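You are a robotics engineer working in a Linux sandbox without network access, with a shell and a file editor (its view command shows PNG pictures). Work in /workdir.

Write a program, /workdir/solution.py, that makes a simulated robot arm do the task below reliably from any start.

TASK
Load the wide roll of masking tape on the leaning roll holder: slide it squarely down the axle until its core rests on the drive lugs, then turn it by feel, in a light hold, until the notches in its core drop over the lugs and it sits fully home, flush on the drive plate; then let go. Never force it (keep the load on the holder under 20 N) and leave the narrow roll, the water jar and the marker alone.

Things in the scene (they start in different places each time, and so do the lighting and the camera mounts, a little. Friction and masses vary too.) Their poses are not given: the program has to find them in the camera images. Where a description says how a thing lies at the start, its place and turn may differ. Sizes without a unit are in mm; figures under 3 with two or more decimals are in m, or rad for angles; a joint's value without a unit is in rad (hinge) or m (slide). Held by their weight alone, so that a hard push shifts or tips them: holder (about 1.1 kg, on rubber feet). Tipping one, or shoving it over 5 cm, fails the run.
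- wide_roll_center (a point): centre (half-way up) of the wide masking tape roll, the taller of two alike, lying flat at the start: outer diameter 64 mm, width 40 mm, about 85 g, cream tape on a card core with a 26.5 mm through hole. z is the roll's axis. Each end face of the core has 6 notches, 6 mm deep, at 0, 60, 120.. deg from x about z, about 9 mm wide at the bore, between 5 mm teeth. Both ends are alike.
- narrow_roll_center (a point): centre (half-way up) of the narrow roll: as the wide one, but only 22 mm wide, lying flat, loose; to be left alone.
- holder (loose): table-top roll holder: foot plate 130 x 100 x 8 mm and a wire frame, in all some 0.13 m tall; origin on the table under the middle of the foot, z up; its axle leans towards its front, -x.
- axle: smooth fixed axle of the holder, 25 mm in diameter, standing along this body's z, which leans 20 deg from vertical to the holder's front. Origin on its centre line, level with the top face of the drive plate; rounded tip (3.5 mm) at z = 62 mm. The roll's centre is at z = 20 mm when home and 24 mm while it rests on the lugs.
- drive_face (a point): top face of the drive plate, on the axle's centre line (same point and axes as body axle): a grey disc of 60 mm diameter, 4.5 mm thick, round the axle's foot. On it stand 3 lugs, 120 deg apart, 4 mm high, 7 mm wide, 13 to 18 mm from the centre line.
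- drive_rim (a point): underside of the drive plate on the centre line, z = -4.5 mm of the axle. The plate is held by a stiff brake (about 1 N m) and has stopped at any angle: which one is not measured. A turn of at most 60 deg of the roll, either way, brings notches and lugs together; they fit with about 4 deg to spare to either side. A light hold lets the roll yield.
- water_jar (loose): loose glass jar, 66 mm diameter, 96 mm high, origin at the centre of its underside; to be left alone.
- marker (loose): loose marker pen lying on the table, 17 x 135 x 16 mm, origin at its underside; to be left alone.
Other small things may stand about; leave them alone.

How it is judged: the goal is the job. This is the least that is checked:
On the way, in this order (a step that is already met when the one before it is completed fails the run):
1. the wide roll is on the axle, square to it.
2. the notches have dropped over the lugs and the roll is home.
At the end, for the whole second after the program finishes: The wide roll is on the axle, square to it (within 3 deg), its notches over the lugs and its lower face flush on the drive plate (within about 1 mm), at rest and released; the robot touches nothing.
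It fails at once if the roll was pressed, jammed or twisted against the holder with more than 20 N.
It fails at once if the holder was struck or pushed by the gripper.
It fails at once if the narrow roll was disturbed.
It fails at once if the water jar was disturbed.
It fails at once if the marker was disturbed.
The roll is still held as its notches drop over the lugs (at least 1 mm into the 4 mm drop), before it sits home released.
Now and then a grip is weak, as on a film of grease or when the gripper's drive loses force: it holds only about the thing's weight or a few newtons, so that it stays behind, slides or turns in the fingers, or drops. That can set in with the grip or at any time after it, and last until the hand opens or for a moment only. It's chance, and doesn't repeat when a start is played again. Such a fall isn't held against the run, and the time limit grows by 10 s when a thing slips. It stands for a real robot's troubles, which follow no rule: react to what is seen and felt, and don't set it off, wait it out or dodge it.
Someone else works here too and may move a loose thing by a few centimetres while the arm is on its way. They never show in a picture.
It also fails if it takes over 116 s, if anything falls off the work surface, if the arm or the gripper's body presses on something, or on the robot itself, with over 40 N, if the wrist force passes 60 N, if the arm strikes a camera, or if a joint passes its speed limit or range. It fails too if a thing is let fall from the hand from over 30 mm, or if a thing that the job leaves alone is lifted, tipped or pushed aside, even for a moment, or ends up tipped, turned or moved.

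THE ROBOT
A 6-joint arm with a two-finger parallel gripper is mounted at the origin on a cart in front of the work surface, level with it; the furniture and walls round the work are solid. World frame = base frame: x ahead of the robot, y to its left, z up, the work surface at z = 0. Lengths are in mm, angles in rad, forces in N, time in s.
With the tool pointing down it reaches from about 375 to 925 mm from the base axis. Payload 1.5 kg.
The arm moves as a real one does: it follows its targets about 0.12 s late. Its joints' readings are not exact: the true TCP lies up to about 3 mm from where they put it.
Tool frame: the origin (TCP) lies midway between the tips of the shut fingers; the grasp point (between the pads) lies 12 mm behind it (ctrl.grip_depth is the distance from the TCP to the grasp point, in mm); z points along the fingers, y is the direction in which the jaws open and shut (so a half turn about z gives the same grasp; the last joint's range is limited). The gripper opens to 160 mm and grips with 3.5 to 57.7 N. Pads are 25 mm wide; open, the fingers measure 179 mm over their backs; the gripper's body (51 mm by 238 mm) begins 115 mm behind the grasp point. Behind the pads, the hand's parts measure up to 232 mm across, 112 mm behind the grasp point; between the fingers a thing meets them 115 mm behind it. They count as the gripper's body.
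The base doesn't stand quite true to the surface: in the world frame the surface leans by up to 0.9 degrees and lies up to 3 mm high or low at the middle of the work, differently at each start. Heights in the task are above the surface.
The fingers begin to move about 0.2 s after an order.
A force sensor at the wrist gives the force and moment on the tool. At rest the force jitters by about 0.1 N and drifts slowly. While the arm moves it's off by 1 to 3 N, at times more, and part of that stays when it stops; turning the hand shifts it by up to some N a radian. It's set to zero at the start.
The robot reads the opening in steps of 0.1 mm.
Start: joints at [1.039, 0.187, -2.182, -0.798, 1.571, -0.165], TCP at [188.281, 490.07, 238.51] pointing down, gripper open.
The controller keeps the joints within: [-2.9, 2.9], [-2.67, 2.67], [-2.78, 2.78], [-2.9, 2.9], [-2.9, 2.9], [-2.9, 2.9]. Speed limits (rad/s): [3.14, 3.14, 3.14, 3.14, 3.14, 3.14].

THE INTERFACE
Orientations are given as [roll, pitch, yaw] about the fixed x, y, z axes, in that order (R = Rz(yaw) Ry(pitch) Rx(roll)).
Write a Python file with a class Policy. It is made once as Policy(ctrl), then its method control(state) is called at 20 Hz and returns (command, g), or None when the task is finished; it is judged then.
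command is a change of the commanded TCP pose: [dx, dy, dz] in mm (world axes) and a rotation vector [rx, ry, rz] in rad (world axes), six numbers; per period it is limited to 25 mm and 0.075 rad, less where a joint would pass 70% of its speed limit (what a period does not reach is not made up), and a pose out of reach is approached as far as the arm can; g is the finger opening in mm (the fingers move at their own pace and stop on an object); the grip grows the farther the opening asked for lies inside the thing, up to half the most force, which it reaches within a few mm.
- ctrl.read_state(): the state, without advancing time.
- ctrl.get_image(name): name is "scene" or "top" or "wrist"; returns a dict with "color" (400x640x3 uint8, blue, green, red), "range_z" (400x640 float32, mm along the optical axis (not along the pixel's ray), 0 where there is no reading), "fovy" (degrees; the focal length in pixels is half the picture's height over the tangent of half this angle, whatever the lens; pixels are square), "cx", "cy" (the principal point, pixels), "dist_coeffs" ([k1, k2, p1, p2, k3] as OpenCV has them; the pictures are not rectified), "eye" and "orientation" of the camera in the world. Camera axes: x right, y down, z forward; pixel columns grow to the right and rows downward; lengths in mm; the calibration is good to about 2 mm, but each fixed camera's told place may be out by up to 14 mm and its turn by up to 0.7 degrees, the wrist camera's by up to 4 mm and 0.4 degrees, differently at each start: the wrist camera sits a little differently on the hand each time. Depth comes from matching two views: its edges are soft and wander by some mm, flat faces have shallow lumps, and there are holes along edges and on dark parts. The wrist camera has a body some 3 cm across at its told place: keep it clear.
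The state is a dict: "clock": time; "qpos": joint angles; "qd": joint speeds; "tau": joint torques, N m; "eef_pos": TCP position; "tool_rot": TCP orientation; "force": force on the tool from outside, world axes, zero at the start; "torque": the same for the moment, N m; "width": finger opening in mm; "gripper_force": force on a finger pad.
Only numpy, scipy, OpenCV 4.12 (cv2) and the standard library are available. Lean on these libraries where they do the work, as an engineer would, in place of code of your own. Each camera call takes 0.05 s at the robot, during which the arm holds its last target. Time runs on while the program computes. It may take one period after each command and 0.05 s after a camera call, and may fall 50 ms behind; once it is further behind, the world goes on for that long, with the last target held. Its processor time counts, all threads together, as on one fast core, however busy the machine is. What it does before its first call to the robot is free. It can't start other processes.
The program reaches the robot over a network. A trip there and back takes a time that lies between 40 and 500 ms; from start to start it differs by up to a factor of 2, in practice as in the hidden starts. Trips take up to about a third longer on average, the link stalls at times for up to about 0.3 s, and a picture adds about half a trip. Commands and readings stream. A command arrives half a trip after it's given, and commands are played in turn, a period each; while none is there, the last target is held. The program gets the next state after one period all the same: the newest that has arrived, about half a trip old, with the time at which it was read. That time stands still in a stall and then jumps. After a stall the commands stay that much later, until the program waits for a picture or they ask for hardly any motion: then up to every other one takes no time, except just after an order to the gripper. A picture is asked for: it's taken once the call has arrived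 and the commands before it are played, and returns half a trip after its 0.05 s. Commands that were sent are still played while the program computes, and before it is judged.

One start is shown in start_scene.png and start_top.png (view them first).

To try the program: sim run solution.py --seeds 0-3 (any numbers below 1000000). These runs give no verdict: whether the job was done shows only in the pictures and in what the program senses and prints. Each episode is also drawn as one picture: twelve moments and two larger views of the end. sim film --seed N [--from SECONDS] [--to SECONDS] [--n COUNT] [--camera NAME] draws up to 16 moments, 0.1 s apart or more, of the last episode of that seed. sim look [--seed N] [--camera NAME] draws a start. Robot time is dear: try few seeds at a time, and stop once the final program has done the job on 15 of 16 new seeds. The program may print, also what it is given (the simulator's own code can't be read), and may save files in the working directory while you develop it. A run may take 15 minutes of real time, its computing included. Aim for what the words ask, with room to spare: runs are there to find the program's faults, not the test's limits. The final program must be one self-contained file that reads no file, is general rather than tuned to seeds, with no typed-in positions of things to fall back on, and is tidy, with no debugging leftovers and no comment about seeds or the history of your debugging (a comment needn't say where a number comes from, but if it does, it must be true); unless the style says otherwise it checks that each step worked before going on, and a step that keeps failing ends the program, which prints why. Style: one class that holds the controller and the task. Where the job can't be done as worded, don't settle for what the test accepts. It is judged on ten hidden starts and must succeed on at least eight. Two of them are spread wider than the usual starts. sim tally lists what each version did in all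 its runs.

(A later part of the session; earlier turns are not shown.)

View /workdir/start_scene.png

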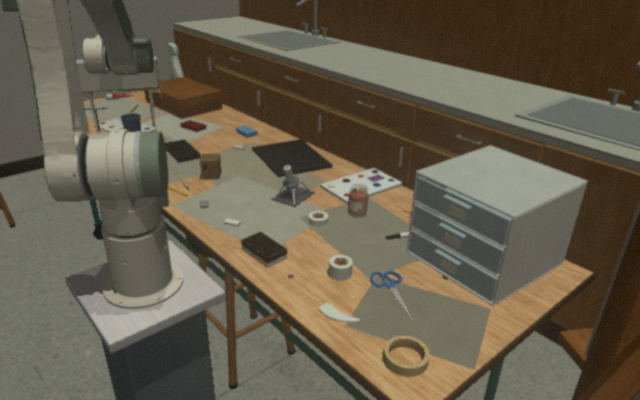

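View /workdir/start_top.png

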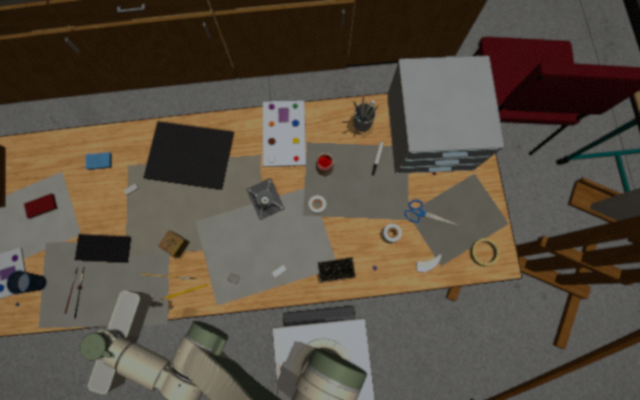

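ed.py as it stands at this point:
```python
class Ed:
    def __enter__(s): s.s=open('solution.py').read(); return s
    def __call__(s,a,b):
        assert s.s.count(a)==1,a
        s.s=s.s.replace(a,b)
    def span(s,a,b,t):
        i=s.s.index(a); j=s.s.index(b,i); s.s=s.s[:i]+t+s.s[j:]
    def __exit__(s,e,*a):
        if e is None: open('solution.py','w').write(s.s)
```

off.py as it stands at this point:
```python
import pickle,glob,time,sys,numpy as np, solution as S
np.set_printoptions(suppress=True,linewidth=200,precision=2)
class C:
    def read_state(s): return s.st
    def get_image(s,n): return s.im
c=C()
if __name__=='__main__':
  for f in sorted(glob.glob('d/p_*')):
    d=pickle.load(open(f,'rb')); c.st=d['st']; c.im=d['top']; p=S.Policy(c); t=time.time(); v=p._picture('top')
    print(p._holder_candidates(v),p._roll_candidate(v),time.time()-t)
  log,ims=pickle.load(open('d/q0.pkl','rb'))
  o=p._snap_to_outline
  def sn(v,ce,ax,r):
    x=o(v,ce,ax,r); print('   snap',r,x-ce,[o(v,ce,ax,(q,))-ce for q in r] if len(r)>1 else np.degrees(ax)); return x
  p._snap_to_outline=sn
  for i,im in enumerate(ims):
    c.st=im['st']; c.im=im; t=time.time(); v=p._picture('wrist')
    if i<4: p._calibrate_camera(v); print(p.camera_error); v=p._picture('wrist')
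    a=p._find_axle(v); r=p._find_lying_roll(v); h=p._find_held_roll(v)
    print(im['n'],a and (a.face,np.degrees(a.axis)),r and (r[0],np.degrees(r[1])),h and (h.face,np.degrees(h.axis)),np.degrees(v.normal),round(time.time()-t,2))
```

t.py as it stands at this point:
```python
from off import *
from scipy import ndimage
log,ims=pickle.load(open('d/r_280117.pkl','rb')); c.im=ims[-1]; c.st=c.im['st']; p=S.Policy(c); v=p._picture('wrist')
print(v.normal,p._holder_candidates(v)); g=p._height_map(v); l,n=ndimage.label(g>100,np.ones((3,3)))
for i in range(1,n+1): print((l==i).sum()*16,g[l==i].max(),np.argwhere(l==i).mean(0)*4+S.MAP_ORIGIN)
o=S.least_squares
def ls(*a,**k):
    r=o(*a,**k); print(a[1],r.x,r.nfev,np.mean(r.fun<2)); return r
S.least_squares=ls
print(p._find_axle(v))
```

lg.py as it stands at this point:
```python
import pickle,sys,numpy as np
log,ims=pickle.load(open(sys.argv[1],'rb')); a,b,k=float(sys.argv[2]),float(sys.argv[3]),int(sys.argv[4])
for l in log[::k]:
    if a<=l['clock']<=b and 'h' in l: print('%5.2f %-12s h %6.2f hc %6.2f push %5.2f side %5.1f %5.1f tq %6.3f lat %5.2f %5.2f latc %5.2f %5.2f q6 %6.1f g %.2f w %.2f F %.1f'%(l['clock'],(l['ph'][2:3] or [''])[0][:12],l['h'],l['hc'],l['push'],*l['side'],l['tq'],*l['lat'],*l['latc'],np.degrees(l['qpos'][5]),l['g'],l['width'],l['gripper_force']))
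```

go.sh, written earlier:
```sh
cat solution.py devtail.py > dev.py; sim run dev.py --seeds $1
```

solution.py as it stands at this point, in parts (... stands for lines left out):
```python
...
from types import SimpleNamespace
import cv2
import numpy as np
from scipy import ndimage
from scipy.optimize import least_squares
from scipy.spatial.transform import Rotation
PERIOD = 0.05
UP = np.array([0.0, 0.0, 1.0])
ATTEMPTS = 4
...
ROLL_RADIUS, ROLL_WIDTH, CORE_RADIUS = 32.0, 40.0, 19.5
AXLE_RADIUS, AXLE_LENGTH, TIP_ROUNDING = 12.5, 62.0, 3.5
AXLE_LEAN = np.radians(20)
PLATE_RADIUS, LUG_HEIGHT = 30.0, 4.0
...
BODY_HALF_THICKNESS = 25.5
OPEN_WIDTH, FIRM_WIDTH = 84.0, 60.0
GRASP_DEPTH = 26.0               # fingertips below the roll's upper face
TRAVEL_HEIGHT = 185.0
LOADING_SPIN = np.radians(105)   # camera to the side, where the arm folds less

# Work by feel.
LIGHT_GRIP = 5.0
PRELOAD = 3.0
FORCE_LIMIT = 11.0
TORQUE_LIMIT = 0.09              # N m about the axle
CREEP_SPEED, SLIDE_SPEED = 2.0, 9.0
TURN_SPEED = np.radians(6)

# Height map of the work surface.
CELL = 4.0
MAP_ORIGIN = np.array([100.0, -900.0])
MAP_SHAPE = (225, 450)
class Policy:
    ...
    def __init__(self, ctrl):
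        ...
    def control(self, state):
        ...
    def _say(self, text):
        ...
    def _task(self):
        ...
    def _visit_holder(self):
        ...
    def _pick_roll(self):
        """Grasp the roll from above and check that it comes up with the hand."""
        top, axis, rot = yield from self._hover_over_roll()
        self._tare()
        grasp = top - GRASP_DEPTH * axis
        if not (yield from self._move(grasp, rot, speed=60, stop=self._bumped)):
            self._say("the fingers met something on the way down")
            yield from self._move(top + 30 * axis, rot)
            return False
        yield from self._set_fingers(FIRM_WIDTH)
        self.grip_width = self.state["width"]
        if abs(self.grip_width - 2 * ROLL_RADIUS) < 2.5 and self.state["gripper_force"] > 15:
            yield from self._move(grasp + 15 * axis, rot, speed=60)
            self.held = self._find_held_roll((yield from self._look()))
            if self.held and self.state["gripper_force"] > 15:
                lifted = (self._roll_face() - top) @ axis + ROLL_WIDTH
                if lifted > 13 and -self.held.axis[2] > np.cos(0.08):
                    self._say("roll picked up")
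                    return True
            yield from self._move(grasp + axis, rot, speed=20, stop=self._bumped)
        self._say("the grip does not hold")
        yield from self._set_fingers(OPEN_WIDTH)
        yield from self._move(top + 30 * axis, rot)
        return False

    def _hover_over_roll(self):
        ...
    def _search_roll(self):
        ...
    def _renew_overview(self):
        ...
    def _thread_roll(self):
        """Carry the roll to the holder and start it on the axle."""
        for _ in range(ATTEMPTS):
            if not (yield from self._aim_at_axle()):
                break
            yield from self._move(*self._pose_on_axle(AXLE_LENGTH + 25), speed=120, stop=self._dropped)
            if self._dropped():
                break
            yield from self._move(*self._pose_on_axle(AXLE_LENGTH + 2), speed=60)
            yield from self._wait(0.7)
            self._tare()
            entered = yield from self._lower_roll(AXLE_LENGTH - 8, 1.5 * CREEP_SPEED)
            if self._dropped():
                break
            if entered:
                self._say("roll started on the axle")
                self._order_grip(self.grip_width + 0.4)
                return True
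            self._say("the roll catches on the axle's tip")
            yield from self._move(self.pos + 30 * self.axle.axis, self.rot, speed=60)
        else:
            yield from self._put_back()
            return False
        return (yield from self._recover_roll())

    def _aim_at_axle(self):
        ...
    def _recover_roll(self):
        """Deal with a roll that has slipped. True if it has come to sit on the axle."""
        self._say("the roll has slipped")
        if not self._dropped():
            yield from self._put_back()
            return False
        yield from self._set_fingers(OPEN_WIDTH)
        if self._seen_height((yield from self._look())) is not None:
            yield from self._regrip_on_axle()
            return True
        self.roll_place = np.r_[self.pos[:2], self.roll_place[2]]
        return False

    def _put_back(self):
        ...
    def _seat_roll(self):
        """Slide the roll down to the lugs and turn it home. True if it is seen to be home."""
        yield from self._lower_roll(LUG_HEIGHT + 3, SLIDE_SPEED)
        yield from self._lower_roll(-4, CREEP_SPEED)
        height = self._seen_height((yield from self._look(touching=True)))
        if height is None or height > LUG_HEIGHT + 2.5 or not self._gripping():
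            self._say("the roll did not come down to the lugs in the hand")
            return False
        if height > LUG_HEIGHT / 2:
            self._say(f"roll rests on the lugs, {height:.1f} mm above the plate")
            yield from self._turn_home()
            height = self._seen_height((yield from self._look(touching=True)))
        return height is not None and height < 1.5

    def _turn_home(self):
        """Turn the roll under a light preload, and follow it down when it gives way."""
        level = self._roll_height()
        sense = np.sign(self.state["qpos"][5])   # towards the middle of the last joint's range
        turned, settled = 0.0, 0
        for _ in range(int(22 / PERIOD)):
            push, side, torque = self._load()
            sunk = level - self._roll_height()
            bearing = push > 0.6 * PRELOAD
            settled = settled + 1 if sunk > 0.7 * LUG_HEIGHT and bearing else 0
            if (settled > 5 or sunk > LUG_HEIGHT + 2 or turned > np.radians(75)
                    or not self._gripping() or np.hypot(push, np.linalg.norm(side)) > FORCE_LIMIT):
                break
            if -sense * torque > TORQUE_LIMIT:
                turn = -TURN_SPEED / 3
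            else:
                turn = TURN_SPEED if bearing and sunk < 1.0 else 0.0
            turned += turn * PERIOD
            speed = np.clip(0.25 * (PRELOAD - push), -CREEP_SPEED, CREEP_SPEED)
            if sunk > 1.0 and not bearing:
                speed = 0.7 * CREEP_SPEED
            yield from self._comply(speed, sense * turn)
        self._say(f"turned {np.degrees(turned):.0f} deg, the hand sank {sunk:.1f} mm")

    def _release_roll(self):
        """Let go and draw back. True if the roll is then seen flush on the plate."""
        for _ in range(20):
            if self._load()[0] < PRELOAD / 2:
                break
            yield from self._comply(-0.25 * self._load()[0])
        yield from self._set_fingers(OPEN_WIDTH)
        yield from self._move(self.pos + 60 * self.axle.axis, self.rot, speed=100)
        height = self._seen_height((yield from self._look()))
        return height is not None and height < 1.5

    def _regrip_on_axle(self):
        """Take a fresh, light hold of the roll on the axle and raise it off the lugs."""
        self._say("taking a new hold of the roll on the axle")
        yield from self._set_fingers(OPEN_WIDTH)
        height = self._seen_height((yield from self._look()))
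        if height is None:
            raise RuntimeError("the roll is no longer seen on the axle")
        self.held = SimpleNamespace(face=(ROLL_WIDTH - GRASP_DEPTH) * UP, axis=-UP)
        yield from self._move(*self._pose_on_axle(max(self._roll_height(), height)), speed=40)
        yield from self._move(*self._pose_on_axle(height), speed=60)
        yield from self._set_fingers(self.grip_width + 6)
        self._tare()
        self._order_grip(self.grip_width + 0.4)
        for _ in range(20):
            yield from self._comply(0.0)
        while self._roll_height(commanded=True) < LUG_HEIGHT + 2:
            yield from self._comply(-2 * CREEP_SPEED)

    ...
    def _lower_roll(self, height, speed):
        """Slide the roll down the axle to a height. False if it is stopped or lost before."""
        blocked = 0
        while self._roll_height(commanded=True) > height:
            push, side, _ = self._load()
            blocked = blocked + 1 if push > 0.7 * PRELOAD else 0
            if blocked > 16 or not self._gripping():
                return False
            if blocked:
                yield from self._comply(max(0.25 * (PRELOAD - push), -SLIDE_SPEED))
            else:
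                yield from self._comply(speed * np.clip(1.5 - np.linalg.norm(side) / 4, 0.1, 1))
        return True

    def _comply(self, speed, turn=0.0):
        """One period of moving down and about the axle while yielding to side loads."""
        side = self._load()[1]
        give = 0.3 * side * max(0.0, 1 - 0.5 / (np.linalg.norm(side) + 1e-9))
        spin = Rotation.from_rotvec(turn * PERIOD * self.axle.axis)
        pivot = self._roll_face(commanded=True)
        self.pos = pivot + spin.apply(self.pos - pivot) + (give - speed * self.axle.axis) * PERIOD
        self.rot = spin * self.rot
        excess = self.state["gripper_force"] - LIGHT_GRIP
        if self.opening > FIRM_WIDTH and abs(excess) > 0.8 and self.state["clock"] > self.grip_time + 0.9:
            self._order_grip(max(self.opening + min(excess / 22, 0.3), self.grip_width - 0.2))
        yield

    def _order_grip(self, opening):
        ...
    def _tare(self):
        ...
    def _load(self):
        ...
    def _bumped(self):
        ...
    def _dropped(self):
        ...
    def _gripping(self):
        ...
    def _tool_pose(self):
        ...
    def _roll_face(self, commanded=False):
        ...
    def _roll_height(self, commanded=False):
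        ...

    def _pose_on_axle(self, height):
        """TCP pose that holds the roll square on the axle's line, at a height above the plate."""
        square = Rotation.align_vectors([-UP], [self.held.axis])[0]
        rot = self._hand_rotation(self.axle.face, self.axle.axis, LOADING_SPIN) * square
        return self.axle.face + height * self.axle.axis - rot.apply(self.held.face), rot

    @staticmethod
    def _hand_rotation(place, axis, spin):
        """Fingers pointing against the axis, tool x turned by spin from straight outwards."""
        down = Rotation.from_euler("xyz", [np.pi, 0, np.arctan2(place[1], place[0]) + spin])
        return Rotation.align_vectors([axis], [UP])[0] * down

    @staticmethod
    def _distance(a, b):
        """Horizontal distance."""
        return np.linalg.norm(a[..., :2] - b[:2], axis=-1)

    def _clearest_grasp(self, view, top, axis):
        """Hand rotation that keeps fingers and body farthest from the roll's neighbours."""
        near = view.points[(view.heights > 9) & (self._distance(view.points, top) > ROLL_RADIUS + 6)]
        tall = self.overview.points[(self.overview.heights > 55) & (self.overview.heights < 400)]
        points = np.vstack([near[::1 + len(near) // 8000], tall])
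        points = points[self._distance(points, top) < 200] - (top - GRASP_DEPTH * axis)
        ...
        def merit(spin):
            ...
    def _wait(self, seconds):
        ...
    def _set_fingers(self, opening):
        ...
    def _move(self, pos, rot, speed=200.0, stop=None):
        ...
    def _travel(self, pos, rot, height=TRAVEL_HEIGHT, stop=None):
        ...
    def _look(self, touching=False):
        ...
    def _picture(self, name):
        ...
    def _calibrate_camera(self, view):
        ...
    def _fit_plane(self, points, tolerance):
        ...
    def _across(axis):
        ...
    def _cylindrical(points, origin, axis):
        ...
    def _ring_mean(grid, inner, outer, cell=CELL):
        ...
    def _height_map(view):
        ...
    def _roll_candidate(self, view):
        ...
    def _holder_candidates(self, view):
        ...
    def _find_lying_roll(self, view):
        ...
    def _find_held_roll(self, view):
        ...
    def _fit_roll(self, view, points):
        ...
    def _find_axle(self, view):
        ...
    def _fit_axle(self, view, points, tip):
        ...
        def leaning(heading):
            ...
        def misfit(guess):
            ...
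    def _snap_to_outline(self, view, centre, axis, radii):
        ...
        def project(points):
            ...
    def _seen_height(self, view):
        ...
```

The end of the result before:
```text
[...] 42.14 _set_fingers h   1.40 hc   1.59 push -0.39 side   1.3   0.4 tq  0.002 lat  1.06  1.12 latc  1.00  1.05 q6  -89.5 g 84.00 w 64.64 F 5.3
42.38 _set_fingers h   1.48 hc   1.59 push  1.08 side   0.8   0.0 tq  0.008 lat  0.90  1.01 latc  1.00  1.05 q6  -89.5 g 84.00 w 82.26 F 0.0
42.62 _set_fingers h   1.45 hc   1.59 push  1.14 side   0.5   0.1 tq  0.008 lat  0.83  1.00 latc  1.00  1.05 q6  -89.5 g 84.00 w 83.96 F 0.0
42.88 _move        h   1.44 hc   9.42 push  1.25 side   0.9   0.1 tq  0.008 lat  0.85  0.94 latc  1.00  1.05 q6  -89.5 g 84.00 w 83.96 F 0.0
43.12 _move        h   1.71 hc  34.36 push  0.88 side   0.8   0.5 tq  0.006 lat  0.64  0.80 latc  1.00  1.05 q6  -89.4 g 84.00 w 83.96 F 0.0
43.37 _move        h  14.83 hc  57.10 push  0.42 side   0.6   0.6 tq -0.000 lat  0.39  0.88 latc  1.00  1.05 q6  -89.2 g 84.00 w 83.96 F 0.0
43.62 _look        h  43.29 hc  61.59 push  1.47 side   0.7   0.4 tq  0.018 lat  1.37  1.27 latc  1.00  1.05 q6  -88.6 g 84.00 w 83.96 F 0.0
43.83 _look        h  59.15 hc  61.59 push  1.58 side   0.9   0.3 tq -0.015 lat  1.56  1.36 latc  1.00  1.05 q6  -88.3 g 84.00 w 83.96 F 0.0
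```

```bash
cd /workdir; python3 - <<'E'
from ed import Ed
with Ed() as rep:
  rep('''LIGHT_GRIP = 5.0
PRELOAD = 3.0
FORCE_LIMIT = 11.0
''','''LIGHT_GRIP = 4.3
TOUCH_FORCE = 1.8
PRELOAD_BAND = (2.8, 6.0)
FORCE_LIMIT = 12.0
''')
  rep("CREEP_SPEED, SLIDE_SPEED = 2.0, 9.0","CREEP_SPEED, ENTRY_SPEED, SLIDE_SPEED = 0.9, 2.5, 9.0")
  rep("1.5 * CREEP_SPEED","ENTRY_SPEED")
  rep("-2 * CREEP_SPEED","-ENTRY_SPEED")
  rep('''        yield from self._lower_roll(-4, CREEP_SPEED)
''','''        yield from self._lower_roll(LUG_HEIGHT + 0.8, ENTRY_SPEED)
        yield from self._lower_roll(-3, CREEP_SPEED)
''')
  rep("bearing = push > 0.6 * PRELOAD","bearing = push > TOUCH_FORCE")
  rep.span("            speed = np.clip(0.25 * (PRELOAD","            yield from self._comply(speed, sense",'''            speed = CREEP_SPEED if sunk > 0.6 and not bearing else self._preload_speed(push)
''')
  rep.span("        for _ in range(20):\n            if self._load()[0] < PRELOAD / 2","        yield from self._set_fingers(OPEN_WIDTH)","")
  rep("push > 0.7 * PRELOAD else 0","push > TOUCH_FORCE + 0.2 * speed else 0")
  rep("blocked > 16","blocked > 12")
  rep("self._comply(max(0.25 * (PRELOAD - push), -SLIDE_SPEED))","self._comply(self._preload_speed(push))")
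  rep('''    def _comply(self''','''    @staticmethod
    def _preload_speed(push):
        """Feed rate that keeps the push in its band; the band is wide because the joints stick."""
        return np.interp(push, [0, *PRELOAD_BAND, FORCE_LIMIT - 2, FORCE_LIMIT], [0.6, 0, 0, -0.6, -4])

    def _comply(self''')
  rep("abs(excess) > 0.8","abs(excess) > 0.6")
  rep.s=rep.s.replace("self.grip_width + 0.4","self.grip_width + 0.5")
E
sh go.sh 1-4
```

```text
seed 1: ran (57.99 s, 0.89 s of it while the program computed)
  peaks (forces smoothed over 0.04 s; joint_speed as a share of its limit): {'wrist_N': 6.1, 'joint_speed': 0.54}
  printed:
      cam [-2.05  0.    0.  ]
    [  2.7 s]   axle [507.53 286.22  64.87] [-17.74  -6.52] q [ 0.41  0.33 -2.06 -0.81  1.58 -1.98]
    [  9.8 s] the grip does not hold
    [ 24.6 s]   held [ 0.42 -3.08 14.03] [-0.01 -0.2 ] w 63.62
    [ 24.6 s] roll picked up
    [ 28.4 s]   held [ 0.58 -3.14 14.03] [-0.08 -0.19] w 63.62
    [ 28.4 s]   axle [506.32 288.47  64.61] [-17.9   -6.09] q [ 0.24  0.54 -2.42 -1.72  1.61 -2.1 ]
    [ 34.8 s] roll started on the axle
    [ 41.9 s]   seen 3.65 kin 6.36
    [ 41.9 s] roll rests on the lugs, 3.6 mm above the plate
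    [ 53.5 s] turned 34 deg, the hand sank 3.9 mm
    [ 54.0 s]   seen -0.2 kin 2.38
    [ 56.5 s]   seen -0.23 kin 62.16
    [ 56.5 s] done: the roll is home and released
      max push 7.5 side 3.2 tq 0.091 lat [-0.49  0.33] d/r_287773.pkl
seed 2: ran (38.93 s, 0.69 s of it while the program computed)
  peaks (forces smoothed over 0.04 s; joint_speed as a share of its limit): {'wrist_N': 7.99, 'joint_speed': 0.45}; upsets: ['wide_roll was moved 19 mm at 5.2 s']
  printed:
      cam [-3.32  0.44  0.  ]
    [  3.2 s]   axle [510.92 186.19  67.06] [-19.17   4.2 ] q [ 0.2   0.28 -2.15 -0.85  1.58 -1.99]
    [ 11.2 s]   held [-0.64  0.35 13.65] [ 0.33 -0.77] w 63.73
    [ 11.2 s] roll picked up
    [ 14.7 s]   held [-0.56  0.6  13.58] [ 0.15 -0.81] w 63.73
    [ 14.7 s]   axle [508.11 188.48  66.96] [-18.99   4.81] q [ 0.17  0.47 -2.5  -1.72  1.44 -2.03]
    [ 21.1 s] roll started on the axle
    [ 34.7 s]   seen 0.01 kin -0.68
    [ 37.4 s]   seen 0.01 kin 58.99
    [ 37.4 s] done: the roll is home and released
      max push 8.4 side 3.3 tq 0.026 lat [0.15 0.06] d/r_258950.pkl
seed 3: ran (45.91 s, 0.6 s of it while the program computed)
  peaks (forces smoothed over 0.04 s; joint_speed as a share of its limit): {'wrist_N': 7.3, 'joint_speed': 0.4}; upsets: ['wide_roll was moved 25 mm at 5.5 s']
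  printed:
      cam [-0.36  0.    0.  ]
    [  3.5 s]   axle [565.13 144.25  64.37] [-20.22  -1.54] q [ 0.08  0.32 -2.06 -0.8   1.59 -1.98]
    [ 15.5 s]   held [-0.4  -0.21 13.21] [ 0.36 -0.27] w 64.07
    [ 15.5 s] roll picked up
    [ 18.8 s]   held [-0.39 -0.3  13.6 ] [ 0.42 -0.14] w 64.07
    [ 18.8 s]   axle [564.75 145.09  64.75] [-20.24  -1.36] q [-0.03  0.56 -2.45 -1.79  1.61 -2.11]
    [ 25.2 s] roll started on the axle
    [ 33.9 s]   seen 3.52 kin 3.59
    [ 33.9 s] roll rests on the lugs, 3.5 mm above the plate
    [ 41.0 s] turned 12 deg, the hand sank 3.7 mm
    [ 41.6 s]   seen -0.16 kin -0.29
    [ 44.4 s]   seen -0.18 kin 59.44
    [ 44.4 s] done: the roll is home and released
      max push 7.3 side 3.7 tq 0.056 lat [0.77 0.46] d/r_255063.pkl
seed 4: ran (40.11 s, 0.62 s of it while the program computed)
  peaks (forces smoothed over 0.04 s; joint_speed as a share of its limit): {'wrist_N': 6.79, 'joint_speed': 0.52}
  printed:
      cam [0.55 0.   0.  ]
    [  3.0 s]   axle [496.81 168.52  64.19] [-18.09  -6.09] q [ 0.17  0.19 -2.25 -0.87  1.58 -2.  ]
    [ 11.2 s]   held [-0.27 -0.53 13.27] [0.18 0.13] w 64.07
    [ 11.2 s] roll picked up
    [ 13.8 s]   held [-0.07 -0.47 13.49] [0.13 0.01] w 64.07
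    [ 13.8 s]   axle [498.17 168.89  64.99] [-18.01  -6.31] q [-0.04  0.53 -2.61 -1.88  1.69 -2.18]
    [ 20.1 s] roll started on the axle
    [ 28.1 s]   seen 3.62 kin 3.97
    [ 28.1 s] roll rests on the lugs, 3.6 mm above the plate
    [ 35.8 s] turned 16 deg, the hand sank 3.8 mm
    [ 36.2 s]   seen -0.2 kin 0.06
    [ 38.6 s]   seen -0.05 kin 59.81
    [ 38.6 s] done: the roll is home and released
      max push 7.2 side 5.4 tq 0.051 lat [0.34 1.25] d/r_286271.pkl
seed 1 drawn, picture: /workdir/pics/film_11_1.png
seed 2 drawn, picture: /workdir/pics/film_11_2.png
seed 3 drawn, picture: /workdir/pics/film_11_3.png
seed 4 drawn, picture: /workdir/pics/film_11_4.png
4 run
```

View /workdir/pics/film_11_1.png

```bash
cd /workdir; cat > t.py <<'E'
from off import *
log,ims=pickle.load(open('d/r_287773.pkl','rb'))
for l in log[::3]:
    if 7<l['clock']<11: print(round(l['clock'],2),l['ph'][1:],l['eef_pos'],l['g'],round(l['width'],2),round(l['gripper_force'],1),l['force'])
for f in ['287773','255063','286271','258950']:
  log,ims=pickle.load(open('d/r_%s.pkl'%f,'rb')); print([(m['n'],round(m['st']['clock'],1),m['st']['eef_pos'][2].round()) for m in ims])
  c.im=ims[1]; c.st=c.im['st']; p=S.Policy(c); v=p._picture('wrist'); x,y,z=v.in_tool.T
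  for s in (-1,1):
    k=(abs(x)<8)&(z>-40)&(z<-10)&(abs(y-s*42)<8); k2=(abs(x)<9)&(z>-65)&(z<-10)&(abs(y-s*42)<8); print(k.sum(),np.median(y[k]),k2.sum(),np.median(y[k2]),c.st['width'])
E
python3 t.py; python3 lg.py d/r_287773.pkl 30.5 54 8
```

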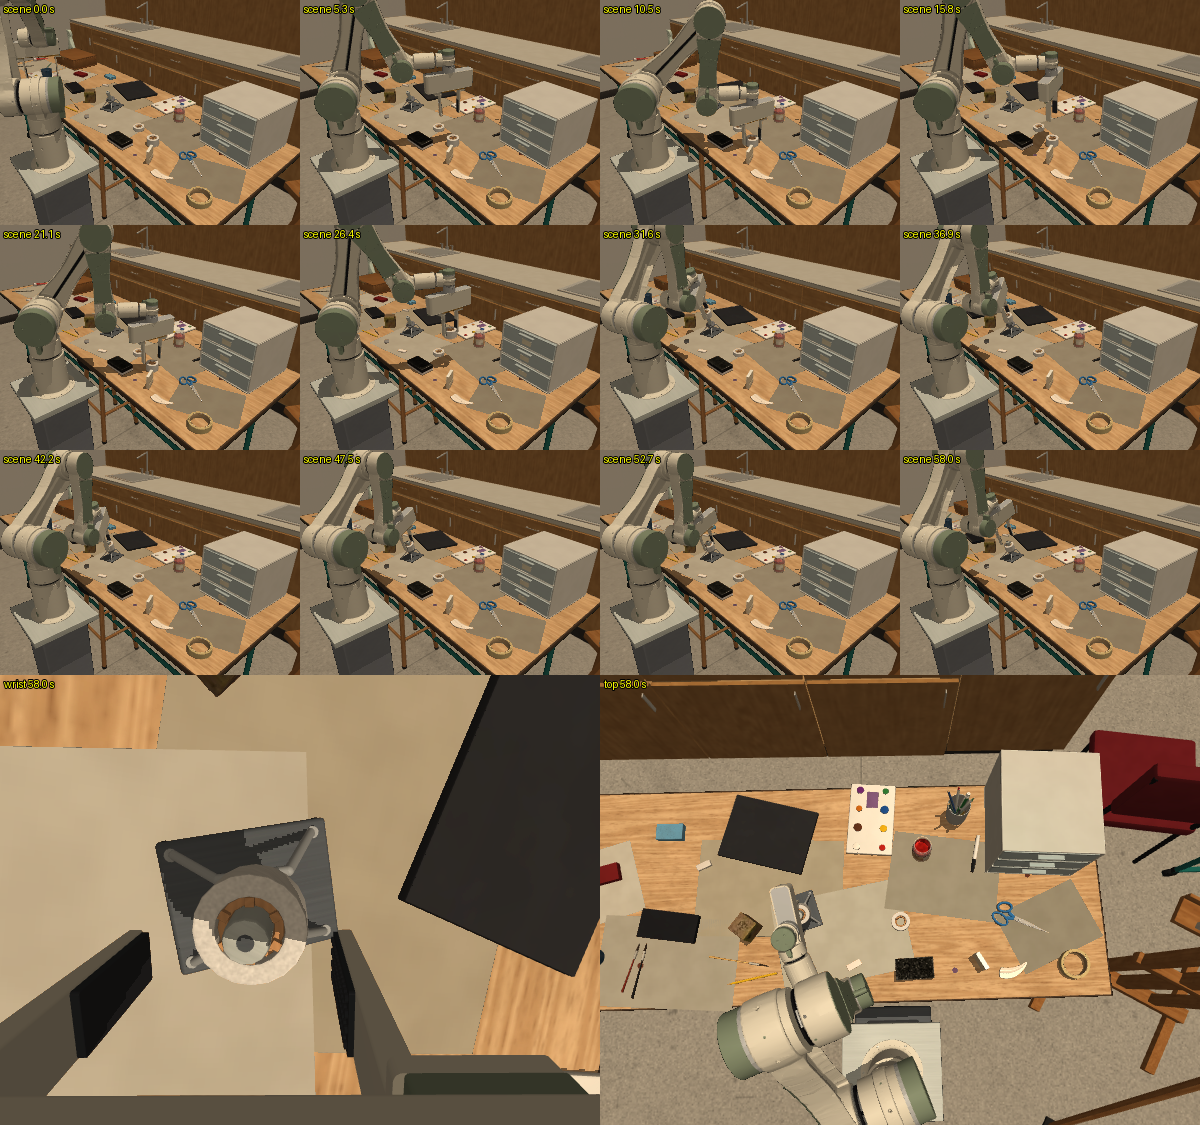

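```text
7.06 ['_pick_roll', '_hover_over_roll', '_move'] [ 446.22 -197.02  105.1 ] 84.0 83.96 0.0 [ 0.22 -0.06  0.24]
7.22 ['_pick_roll', '_hover_over_roll', '_look', '_wait'] [ 444.86 -196.17   76.01] 84.0 83.96 0.0 [ 0.39  0.57 -1.03]
7.38 ['_pick_roll', '_hover_over_roll', '_look', '_wait'] [ 443.43 -195.26   56.29] 84.0 83.96 0.0 [ 0.01  0.11 -1.47]
7.96 ['_pick_roll', '_move'] [ 443.89 -195.55   55.55] 84.0 83.96 0.0 [ 0.33  0.06 -0.12]
8.12 ['_pick_roll', '_move'] [ 443.83 -195.52   55.52] 84.0 83.96 0.0 [0.23 0.12 0.33]
8.27 ['_pick_roll', '_move'] [ 443.7  -195.41   55.09] 84.0 83.96 0.0 [ 0.1   0.27 -0.04]
8.42 ['_pick_roll', '_move'] [ 443.69 -195.41   52.2 ] 84.0 83.96 0.0 [0.48 0.27 0.39]
8.55 ['_pick_roll', '_move'] [ 443.59 -195.46   47.6 ] 84.0 83.96 0.0 [0.42 0.32 0.8 ]
8.72 ['_pick_roll', '_move'] [ 442.23 -194.74   36.14] 84.0 83.96 0.0 [ 0.22  0.38 -0.37]
8.88 ['_pick_roll', '_set_fingers'] [ 442.17 -194.84   26.2 ] 60.0 83.96 0.0 [ 0.08  0.05 -0.02]
9.03 ['_pick_roll', '_set_fingers'] [ 442.04 -194.83   18.26] 60.0 83.96 0.0 [ 0.22 -0.15 -0.55]
9.17 ['_pick_roll', '_set_fingers'] [ 442.01 -194.84   14.33] 60.0 83.96 0.0 [ 0.09 -0.05 -0.25]
9.32 ['_pick_roll', '_set_fingers'] [ 442.45 -195.08   14.22] 60.0 83.96 0.0 [0.15 0.51 0.2 ]
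9.47 ['_pick_roll', '_set_fingers'] [ 442.59 -195.11   14.27] 60.0 64.18 5.2 [0.36 0.31 0.64]
9.61 ['_pick_roll', '_set_fingers'] [ 442.55 -195.09   14.26] 60.0 63.73 28.9 [0.37 0.28 0.65]
9.77 ['_pick_roll', '_set_fingers'] [ 442.5  -195.05   14.22] 84.0 63.84 14.1 [0.46 0.28 0.38]
9.93 ['_pick_roll', '_set_fingers'] [ 442.5  -195.05   14.22] 84.0 63.84 14.0 [0.25 0.32 0.33]
10.07 ['_pick_roll', '_set_fingers'] [ 442.5  -195.05   14.22] 84.0 63.84 14.0 [0.27 0.42 0.15]
10.22 ['_pick_roll', '_set_fingers'] [ 442.48 -195.04   14.2 ] 84.0 67.12 0.0 [ 0.49  0.29 -0.12]
10.34 ['_pick_roll', '_set_fingers'] [ 442.48 -195.04   14.2 ] 84.0 82.15 0.0 [0.41 0.36 0.  ]
10.49 ['_pick_roll', '_set_fingers'] [ 442.42 -195.     14.12] 84.0 83.96 0.0 [ 0.24  0.34 -0.01]
10.63 ['_pick_roll', '_set_fingers'] [ 442.41 -194.99   14.09] 84.0 83.96 0.0 [ 0.37  0.44 -0.  ]
10.82 ['_pick_roll', '_move'] [ 442.41 -194.99   14.08] 84.0 83.96 0.0 [0.4  0.43 0.04]
10.97 ['_pick_roll', '_move'] [ 442.42 -194.99   14.09] 84.0 83.96 0.0 [0.43 0.35 0.29]
[('top', 0.2, np.float64(234.0)), ('wrist', 2.7, np.float64(219.0)), ('wrist', 5.9, np.float64(161.0)), ('wrist', 7.8, np.float64(56.0)), ('wrist', 15.9, np.float64(159.0)), ('wrist', 20.3, np.float64(56.0)), ('wrist', 21.5, np.float64(55.0)), ('wrist', 24.6, np.float64(30.0)), ('wrist', 28.4, np.float64(180.0)), ('wrist', 41.9, np.float64(85.0)), ('wrist', 54.0, np.float64(81.0)), ('wrist', 56.5, np.float64(137.0))]
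657 -45.57695908040007 1732 -45.57498505366759 83.95899999999999
2 38.82272559441985 115 38.95897381996507 83.95899999999999
[('top', 0.3, np.float64(231.0)), ('wrist', 3.5, np.float64(222.0)), ('wrist', 7.9, np.float64(160.0)), ('wrist', 12.1, np.float64(52.0)), ('wrist', 15.5, np.float64(25.0)), ('wrist', 18.8, np.float64(177.0)), ('wrist', 33.9, np.float64(81.0)), ('wrist', 41.6, np.float64(78.0)), ('wrist', 44.4, np.float64(133.0))]
729 -42.712823357503325 1678 -42.619214934610234 83.95899999999999
13 41.551746395673675 155 41.801138182795874 83.95899999999999
[('top', 0.2, np.float64(234.0)), ('wrist', 3.0, np.float64(219.0)), ('wrist', 5.5, np.float64(161.0)), ('wrist', 8.2, np.float64(54.0)), ('wrist', 11.2, np.float64(28.0)), ('wrist', 13.8, np.float64(174.0)), ('wrist', 28.1, np.float64(82.0)), ('wrist', 36.2, np.float64(78.0)), ('wrist', 38.6, np.float64(134.0))]
512 -42.36714343286691 1693 -42.49911795275655 83.95899999999999
30 41.61372059404813 366 42.55317326136408 83.95899999999999
[('top', 0.3, np.float64(237.0)), ('wrist', 3.2, np.float64(216.0)), ('wrist', 6.1, np.float64(160.0)), ('wrist', 7.9, np.float64(52.0)), ('wrist', 11.2, np.float64(25.0)), ('wrist', 14.7, np.float64(188.0)), ('wrist', 34.7, np.float64(79.0)), ('wrist', 37.4, np.float64(135.0))]
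621 -41.6620104492971 1593 -41.64106221969704 83.95899999999999
50 42.54922234428072 269 42.09012245407836 83.95899999999999
30.85 _lower_roll  h  63.87 hc  63.63 push  0.11 side   0.1  -0.1 tq  0.017 lat -0.34  0.35 latc -0.00 -0.00 q6 -112.9 g 60.00 w 63.62 F 28.8
31.23 _lower_roll  h  64.09 hc  62.63 push  0.15 side   0.1  -0.2 tq  0.015 lat  0.05  0.48 latc -0.00 -0.00 q6 -112.9 g 60.00 w 63.62 F 28.8
31.65 _lower_roll  h  62.68 hc  61.63 push  0.42 side  -0.1  -0.2 tq  0.017 lat -0.20  0.43 latc  0.00 -0.00 q6 -112.9 g 60.00 w 63.62 F 28.8
32.02 _lower_roll  h  61.73 hc  60.63 push  0.04 side  -0.0  -0.2 tq  0.008 lat -0.25  0.43 latc  0.00 -0.00 q6 -112.9 g 60.00 w 63.62 F 28.8
32.45 _lower_roll  h  60.65 hc  59.63 push  0.28 side  -0.1  -0.2 tq  0.021 lat -0.21  0.35 latc  0.00 -0.00 q6 -112.9 g 60.00 w 63.62 F 28.8
32.84 _lower_roll  h  59.67 hc  58.63 push  0.40 side  -0.2  -0.3 tq  0.003 lat -0.22  0.37 latc  0.00 -0.00 q6 -112.9 g 60.00 w 63.62 F 28.8
33.23 _lower_roll  h  58.70 hc  57.63 push  0.42 side  -0.1  -0.4 tq  0.009 lat -0.23  0.38 latc -0.00 -0.00 q6 -112.9 g 60.00 w 63.62 F 28.8
33.64 _lower_roll  h  57.68 hc  56.63 push  0.60 side  -0.1  -0.4 tq  0.010 lat -0.24  0.39 latc  0.00 -0.00 q6 -112.9 g 60.00 w 63.62 F 28.8
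34.06 _lower_roll  h  56.64 hc  55.63 push  0.27 side   0.2  -0.4 tq  0.002 lat -0.26  0.41 latc  0.00 -0.00 q6 -112.9 g 60.00 w 63.62 F 28.8
34.46 _lower_roll  h  55.63 hc  54.63 push  0.46 side   0.0  -0.5 tq  0.010 lat -0.22  0.35 latc  0.00 -0.00 q6 -112.9 g 60.00 w 63.62 F 28.8
34.85 _lower_roll  h  54.65 hc  52.98 push  0.28 side   0.1  -0.4 tq  0.015 lat -0.23  0.36 latc  0.00 -0.01 q6 -112.9 g 64.12 w 63.62 F 28.8
35.25 _lower_roll  h  53.19 hc  49.38 push  0.42 side   0.0  -0.5 tq  0.016 lat -0.15  0.41 latc  0.00 -0.01 q6 -112.9 g 64.12 w 63.62 F 28.8
35.64 _lower_roll  h  49.55 hc  45.78 push  0.34 side   0.2  -0.5 tq -0.000 lat -0.24  0.35 latc  0.00 -0.02 q6 -112.9 g 64.12 w 64.18 F 0.6
36.03 _lower_roll  h  46.06 hc  42.18 push  0.52 side   0.1  -0.4 tq  0.022 lat -0.20  0.33 latc  0.00 -0.02 q6 -113.0 g 63.95 w 64.18 F 0.6
36.46 _lower_roll  h  42.24 hc  38.58 push  0.71 side   0.2  -0.8 tq  0.020 lat -0.19  0.31 latc  0.01 -0.03 q6 -113.0 g 63.95 w 64.07 F 3.3
36.84 _lower_roll  h  38.79 hc  34.98 push  0.46 side   0.1  -1.0 tq -0.002 lat -0.18  0.28 latc  0.01 -0.07 q6 -113.0 g 63.90 w 64.07 F 3.3
37.25 _lower_roll  h  35.11 hc  31.38 push  0.66 side   0.3  -1.0 tq  0.005 lat -0.17  0.24 latc  0.03 -0.14 q6 -113.0 g 63.90 w 63.96 F 4.2
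37.61 _lower_roll  h  31.88 hc  27.78 push  0.60 side   0.4  -0.9 tq  0.013 lat -0.19  0.22 latc  0.06 -0.20 q6 -113.0 g 63.90 w 63.96 F 4.2
38.04 _lower_roll  h  27.98 hc  24.18 push  0.64 side   0.0  -0.9 tq  0.027 lat -0.19  0.21 latc  0.09 -0.27 q6 -113.0 g 63.90 w 63.96 F 4.2
38.44 _lower_roll  h  24.37 hc  20.58 push  0.47 side   0.3  -0.9 tq  0.006 lat -0.19  0.19 latc  0.12 -0.33 q6 -113.0 g 63.90 w 63.96 F 4.2
38.84 _lower_roll  h  20.77 hc  16.98 push  0.54 side   0.2  -0.8 tq  0.003 lat -0.17  0.17 latc  0.14 -0.37 q6 -113.0 g 63.90 w 63.96 F 4.2
39.25 _lower_roll  h  17.32 hc  13.38 push  0.18 side   0.2  -0.3 tq  0.011 lat -0.29  0.11 latc  0.14 -0.38 q6 -113.1 g 63.90 w 63.96 F 4.2
39.66 _lower_roll  h  14.91 hc   9.78 push  0.30 side   0.1  -0.4 tq  0.002 lat -0.16  0.12 latc  0.14 -0.38 q6 -113.1 g 63.90 w 63.96 F 4.2
40.05 _lower_roll  h  11.40 hc   6.50 push  0.33 side   0.1  -0.5 tq  0.010 lat -0.11  0.03 latc  0.14 -0.38 q6 -113.1 g 63.90 w 63.96 F 4.2
40.45 _lower_roll  h   8.09 hc   6.25 push  5.12 side  -1.3  -1.5 tq  0.007 lat  0.21 -0.24 latc  0.07 -0.47 q6 -113.1 g 63.86 w 63.96 F 2.6
40.82 _lower_roll  h   6.34 hc   6.25 push  5.22 side  -0.7  -1.6 tq  0.010 lat  0.09 -0.16 latc  0.00 -0.60 q6 -113.1 g 63.86 w 63.96 F 2.6
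41.26 _lower_roll  h   6.32 hc   6.25 push  5.66 side  -0.8  -2.0 tq  0.015 lat  0.10 -0.14 latc -0.07 -0.76 q6 -113.1 g 63.86 w 63.96 F 3.8
42.00 _turn_home   h   6.37 hc   6.25 push  4.73 side   0.7  -1.0 tq  0.012 lat  0.00 -0.18 latc -0.07 -0.84 q6 -113.1 g 63.86 w 63.96 F 3.8
42.42 _turn_home   h   6.38 hc   6.25 push  4.47 side   0.7  -0.2 tq  0.032 lat -0.20 -0.08 latc -0.02 -0.88 q6 -111.7 g 63.86 w 63.96 F 3.8
42.82 _turn_home   h   6.36 hc   6.25 push  5.35 side   0.0  -0.1 tq  0.055 lat -0.27 -0.09 latc -0.01 -0.88 q6 -109.6 g 63.86 w 63.96 F 3.8
43.21 _turn_home   h   6.31 hc   6.28 push  6.76 side  -0.1   0.7 tq  0.054 lat -0.25 -0.26 latc -0.01 -0.87 q6 -107.2 g 63.86 w 63.96 F 3.8
43.59 _turn_home   h   6.30 hc   6.33 push  7.09 side  -0.1   0.2 tq  0.051 lat -0.22 -0.34 latc -0.01 -0.87 q6 -104.9 g 63.86 w 63.96 F 3.8
44.02 _turn_home   h   6.25 hc   6.40 push  7.29 side  -0.0   0.1 tq  0.073 lat -0.22 -0.46 latc -0.01 -0.87 q6 -102.4 g 63.86 w 63.96 F 3.8
44.42 _turn_home   h   6.23 hc   6.46 push  7.17 side  -0.2   0.3 tq  0.067 lat -0.22 -0.53 latc -0.01 -0.87 q6 -100.0 g 63.86 w 63.96 F 3.8
44.80 _turn_home   h   6.16 hc   6.51 push  6.79 side   0.3   0.1 tq  0.067 lat -0.28 -0.65 latc -0.01 -0.87 q6  -97.8 g 63.86 w 63.96 F 3.8
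45.20 _turn_home   h   6.15 hc   6.55 push  6.70 side  -0.0   0.5 tq  0.088 lat -0.44 -0.58 latc -0.01 -0.87 q6  -95.5 g 63.86 w 63.96 F 3.8
45.62 _turn_home   h   6.22 hc   6.56 push  4.18 side   0.1   0.7 tq  0.060 lat -0.65 -0.45 latc -0.01 -0.86 q6  -93.4 g 63.86 w 63.96 F 3.8
46.02 _turn_home   h   6.28 hc   6.56 push  2.40 side  -0.3   1.3 tq  0.042 lat -0.74 -0.31 latc -0.01 -0.79 q6  -91.0 g 63.86 w 63.96 F 3.8
46.42 _turn_home   h   6.29 hc   6.49 push  1.78 side  -0.4   2.2 tq  0.032 lat -0.75 -0.20 latc -0.04 -0.65 q6  -88.6 g 63.86 w 63.96 F 3.8
46.82 _turn_home   h   6.36 hc   6.34 push  0.55 side  -0.4   2.4 tq  0.034 lat -0.64 -0.13 latc -0.08 -0.45 q6  -86.3 g 63.86 w 63.96 F 3.8
47.22 _turn_home   h   6.39 hc   6.12 push  0.01 side  -0.8   2.9 tq  0.033 lat -0.60 -0.14 latc -0.15 -0.18 q6  -86.1 g 63.86 w 63.96 F 3.8
47.61 _turn_home   h   6.33 hc   5.93 push  2.02 side  -2.0   2.2 tq  0.043 lat -0.26 -0.15 latc -0.27  0.09 q6  -86.1 g 63.86 w 63.96 F 3.8
48.00 _turn_home   h   6.07 hc   5.93 push  4.66 side  -2.0   1.0 tq  0.030 lat -0.15 -0.10 latc -0.49  0.25 q6  -85.8 g 63.86 w 63.96 F 3.8
48.42 _turn_home   h   5.92 hc   5.93 push  3.02 side  -0.8   0.2 tq  0.038 lat -0.21  0.07 latc -0.60  0.29 q6  -83.3 g 63.86 w 63.96 F 3.8
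48.82 _turn_home   h   5.87 hc   5.86 push  1.31 side   0.1  -0.9 tq  0.012 lat -0.19  0.28 latc -0.61  0.27 q6  -80.9 g 63.86 w 63.96 F 3.8
49.21 _turn_home   h   5.80 hc   5.69 push  0.85 side   0.2  -1.2 tq  0.007 lat -0.80  0.56 latc -0.59  0.20 q6  -79.5 g 63.86 w 63.96 F 3.8
49.60 _turn_home   h   5.69 hc   5.43 push  0.76 side   0.4  -1.0 tq  0.011 lat -0.86  0.58 latc -0.57  0.12 q6  -79.4 g 63.86 w 63.96 F 3.8
50.02 _turn_home   h   5.45 hc   5.07 push  1.37 side   0.5  -1.0 tq  0.017 lat -0.99  0.56 latc -0.54  0.04 q6  -79.5 g 63.86 w 63.96 F 3.8
50.39 _turn_home   h   5.10 hc   4.77 push  1.11 side   1.5  -0.8 tq -0.011 lat -0.95  0.61 latc -0.46 -0.04 q6  -79.5 g 63.86 w 63.96 F 3.8
50.78 _turn_home   h   4.82 hc   4.41 push  1.20 side   1.4  -1.0 tq -0.004 lat -0.91  0.67 latc -0.36 -0.11 q6  -79.2 g 63.86 w 63.96 F 3.8
51.21 _turn_home   h   4.39 hc   4.05 push  0.94 side   0.8  -0.4 tq  0.009 lat -0.73  0.45 latc -0.29 -0.15 q6  -79.2 g 63.86 w 63.96 F 3.8
51.62 _turn_home   h   4.03 hc   3.69 push  1.24 side   0.5  -0.2 tq  0.016 lat -0.63  0.39 latc -0.26 -0.16 q6  -79.2 g 63.86 w 63.96 F 3.8
51.98 _turn_home   h   3.72 hc   3.33 push  1.37 side   0.5  -0.0 tq -0.007 lat -0.57  0.36 latc -0.25 -0.17 q6  -79.2 g 63.86 w 63.96 F 3.8
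52.39 _turn_home   h   3.36 hc   2.97 push  1.37 side   0.3   0.1 tq  0.008 lat -0.53  0.34 latc -0.25 -0.17 q6  -79.2 g 63.86 w 63.96 F 3.8
52.81 _turn_home   h   2.99 hc   2.61 push  1.62 side   0.2   0.3 tq -0.015 lat -0.51  0.33 latc -0.25 -0.17 q6  -79.2 g 63.86 w 63.96 F 3.8
53.22 _turn_home   h   2.62 hc   2.33 push  1.78 side  -0.0   0.7 tq -0.016 lat -0.50  0.32 latc -0.25 -0.16 q6  -79.2 g 63.86 w 63.96 F 3.8
53.97 _set_fingers h   2.38 hc   2.30 push  4.18 side  -1.1   0.7 tq -0.026 lat -0.48  0.36 latc -0.25 -0.14 q6  -79.2 g 84.00 w 63.96 F 3.8
```

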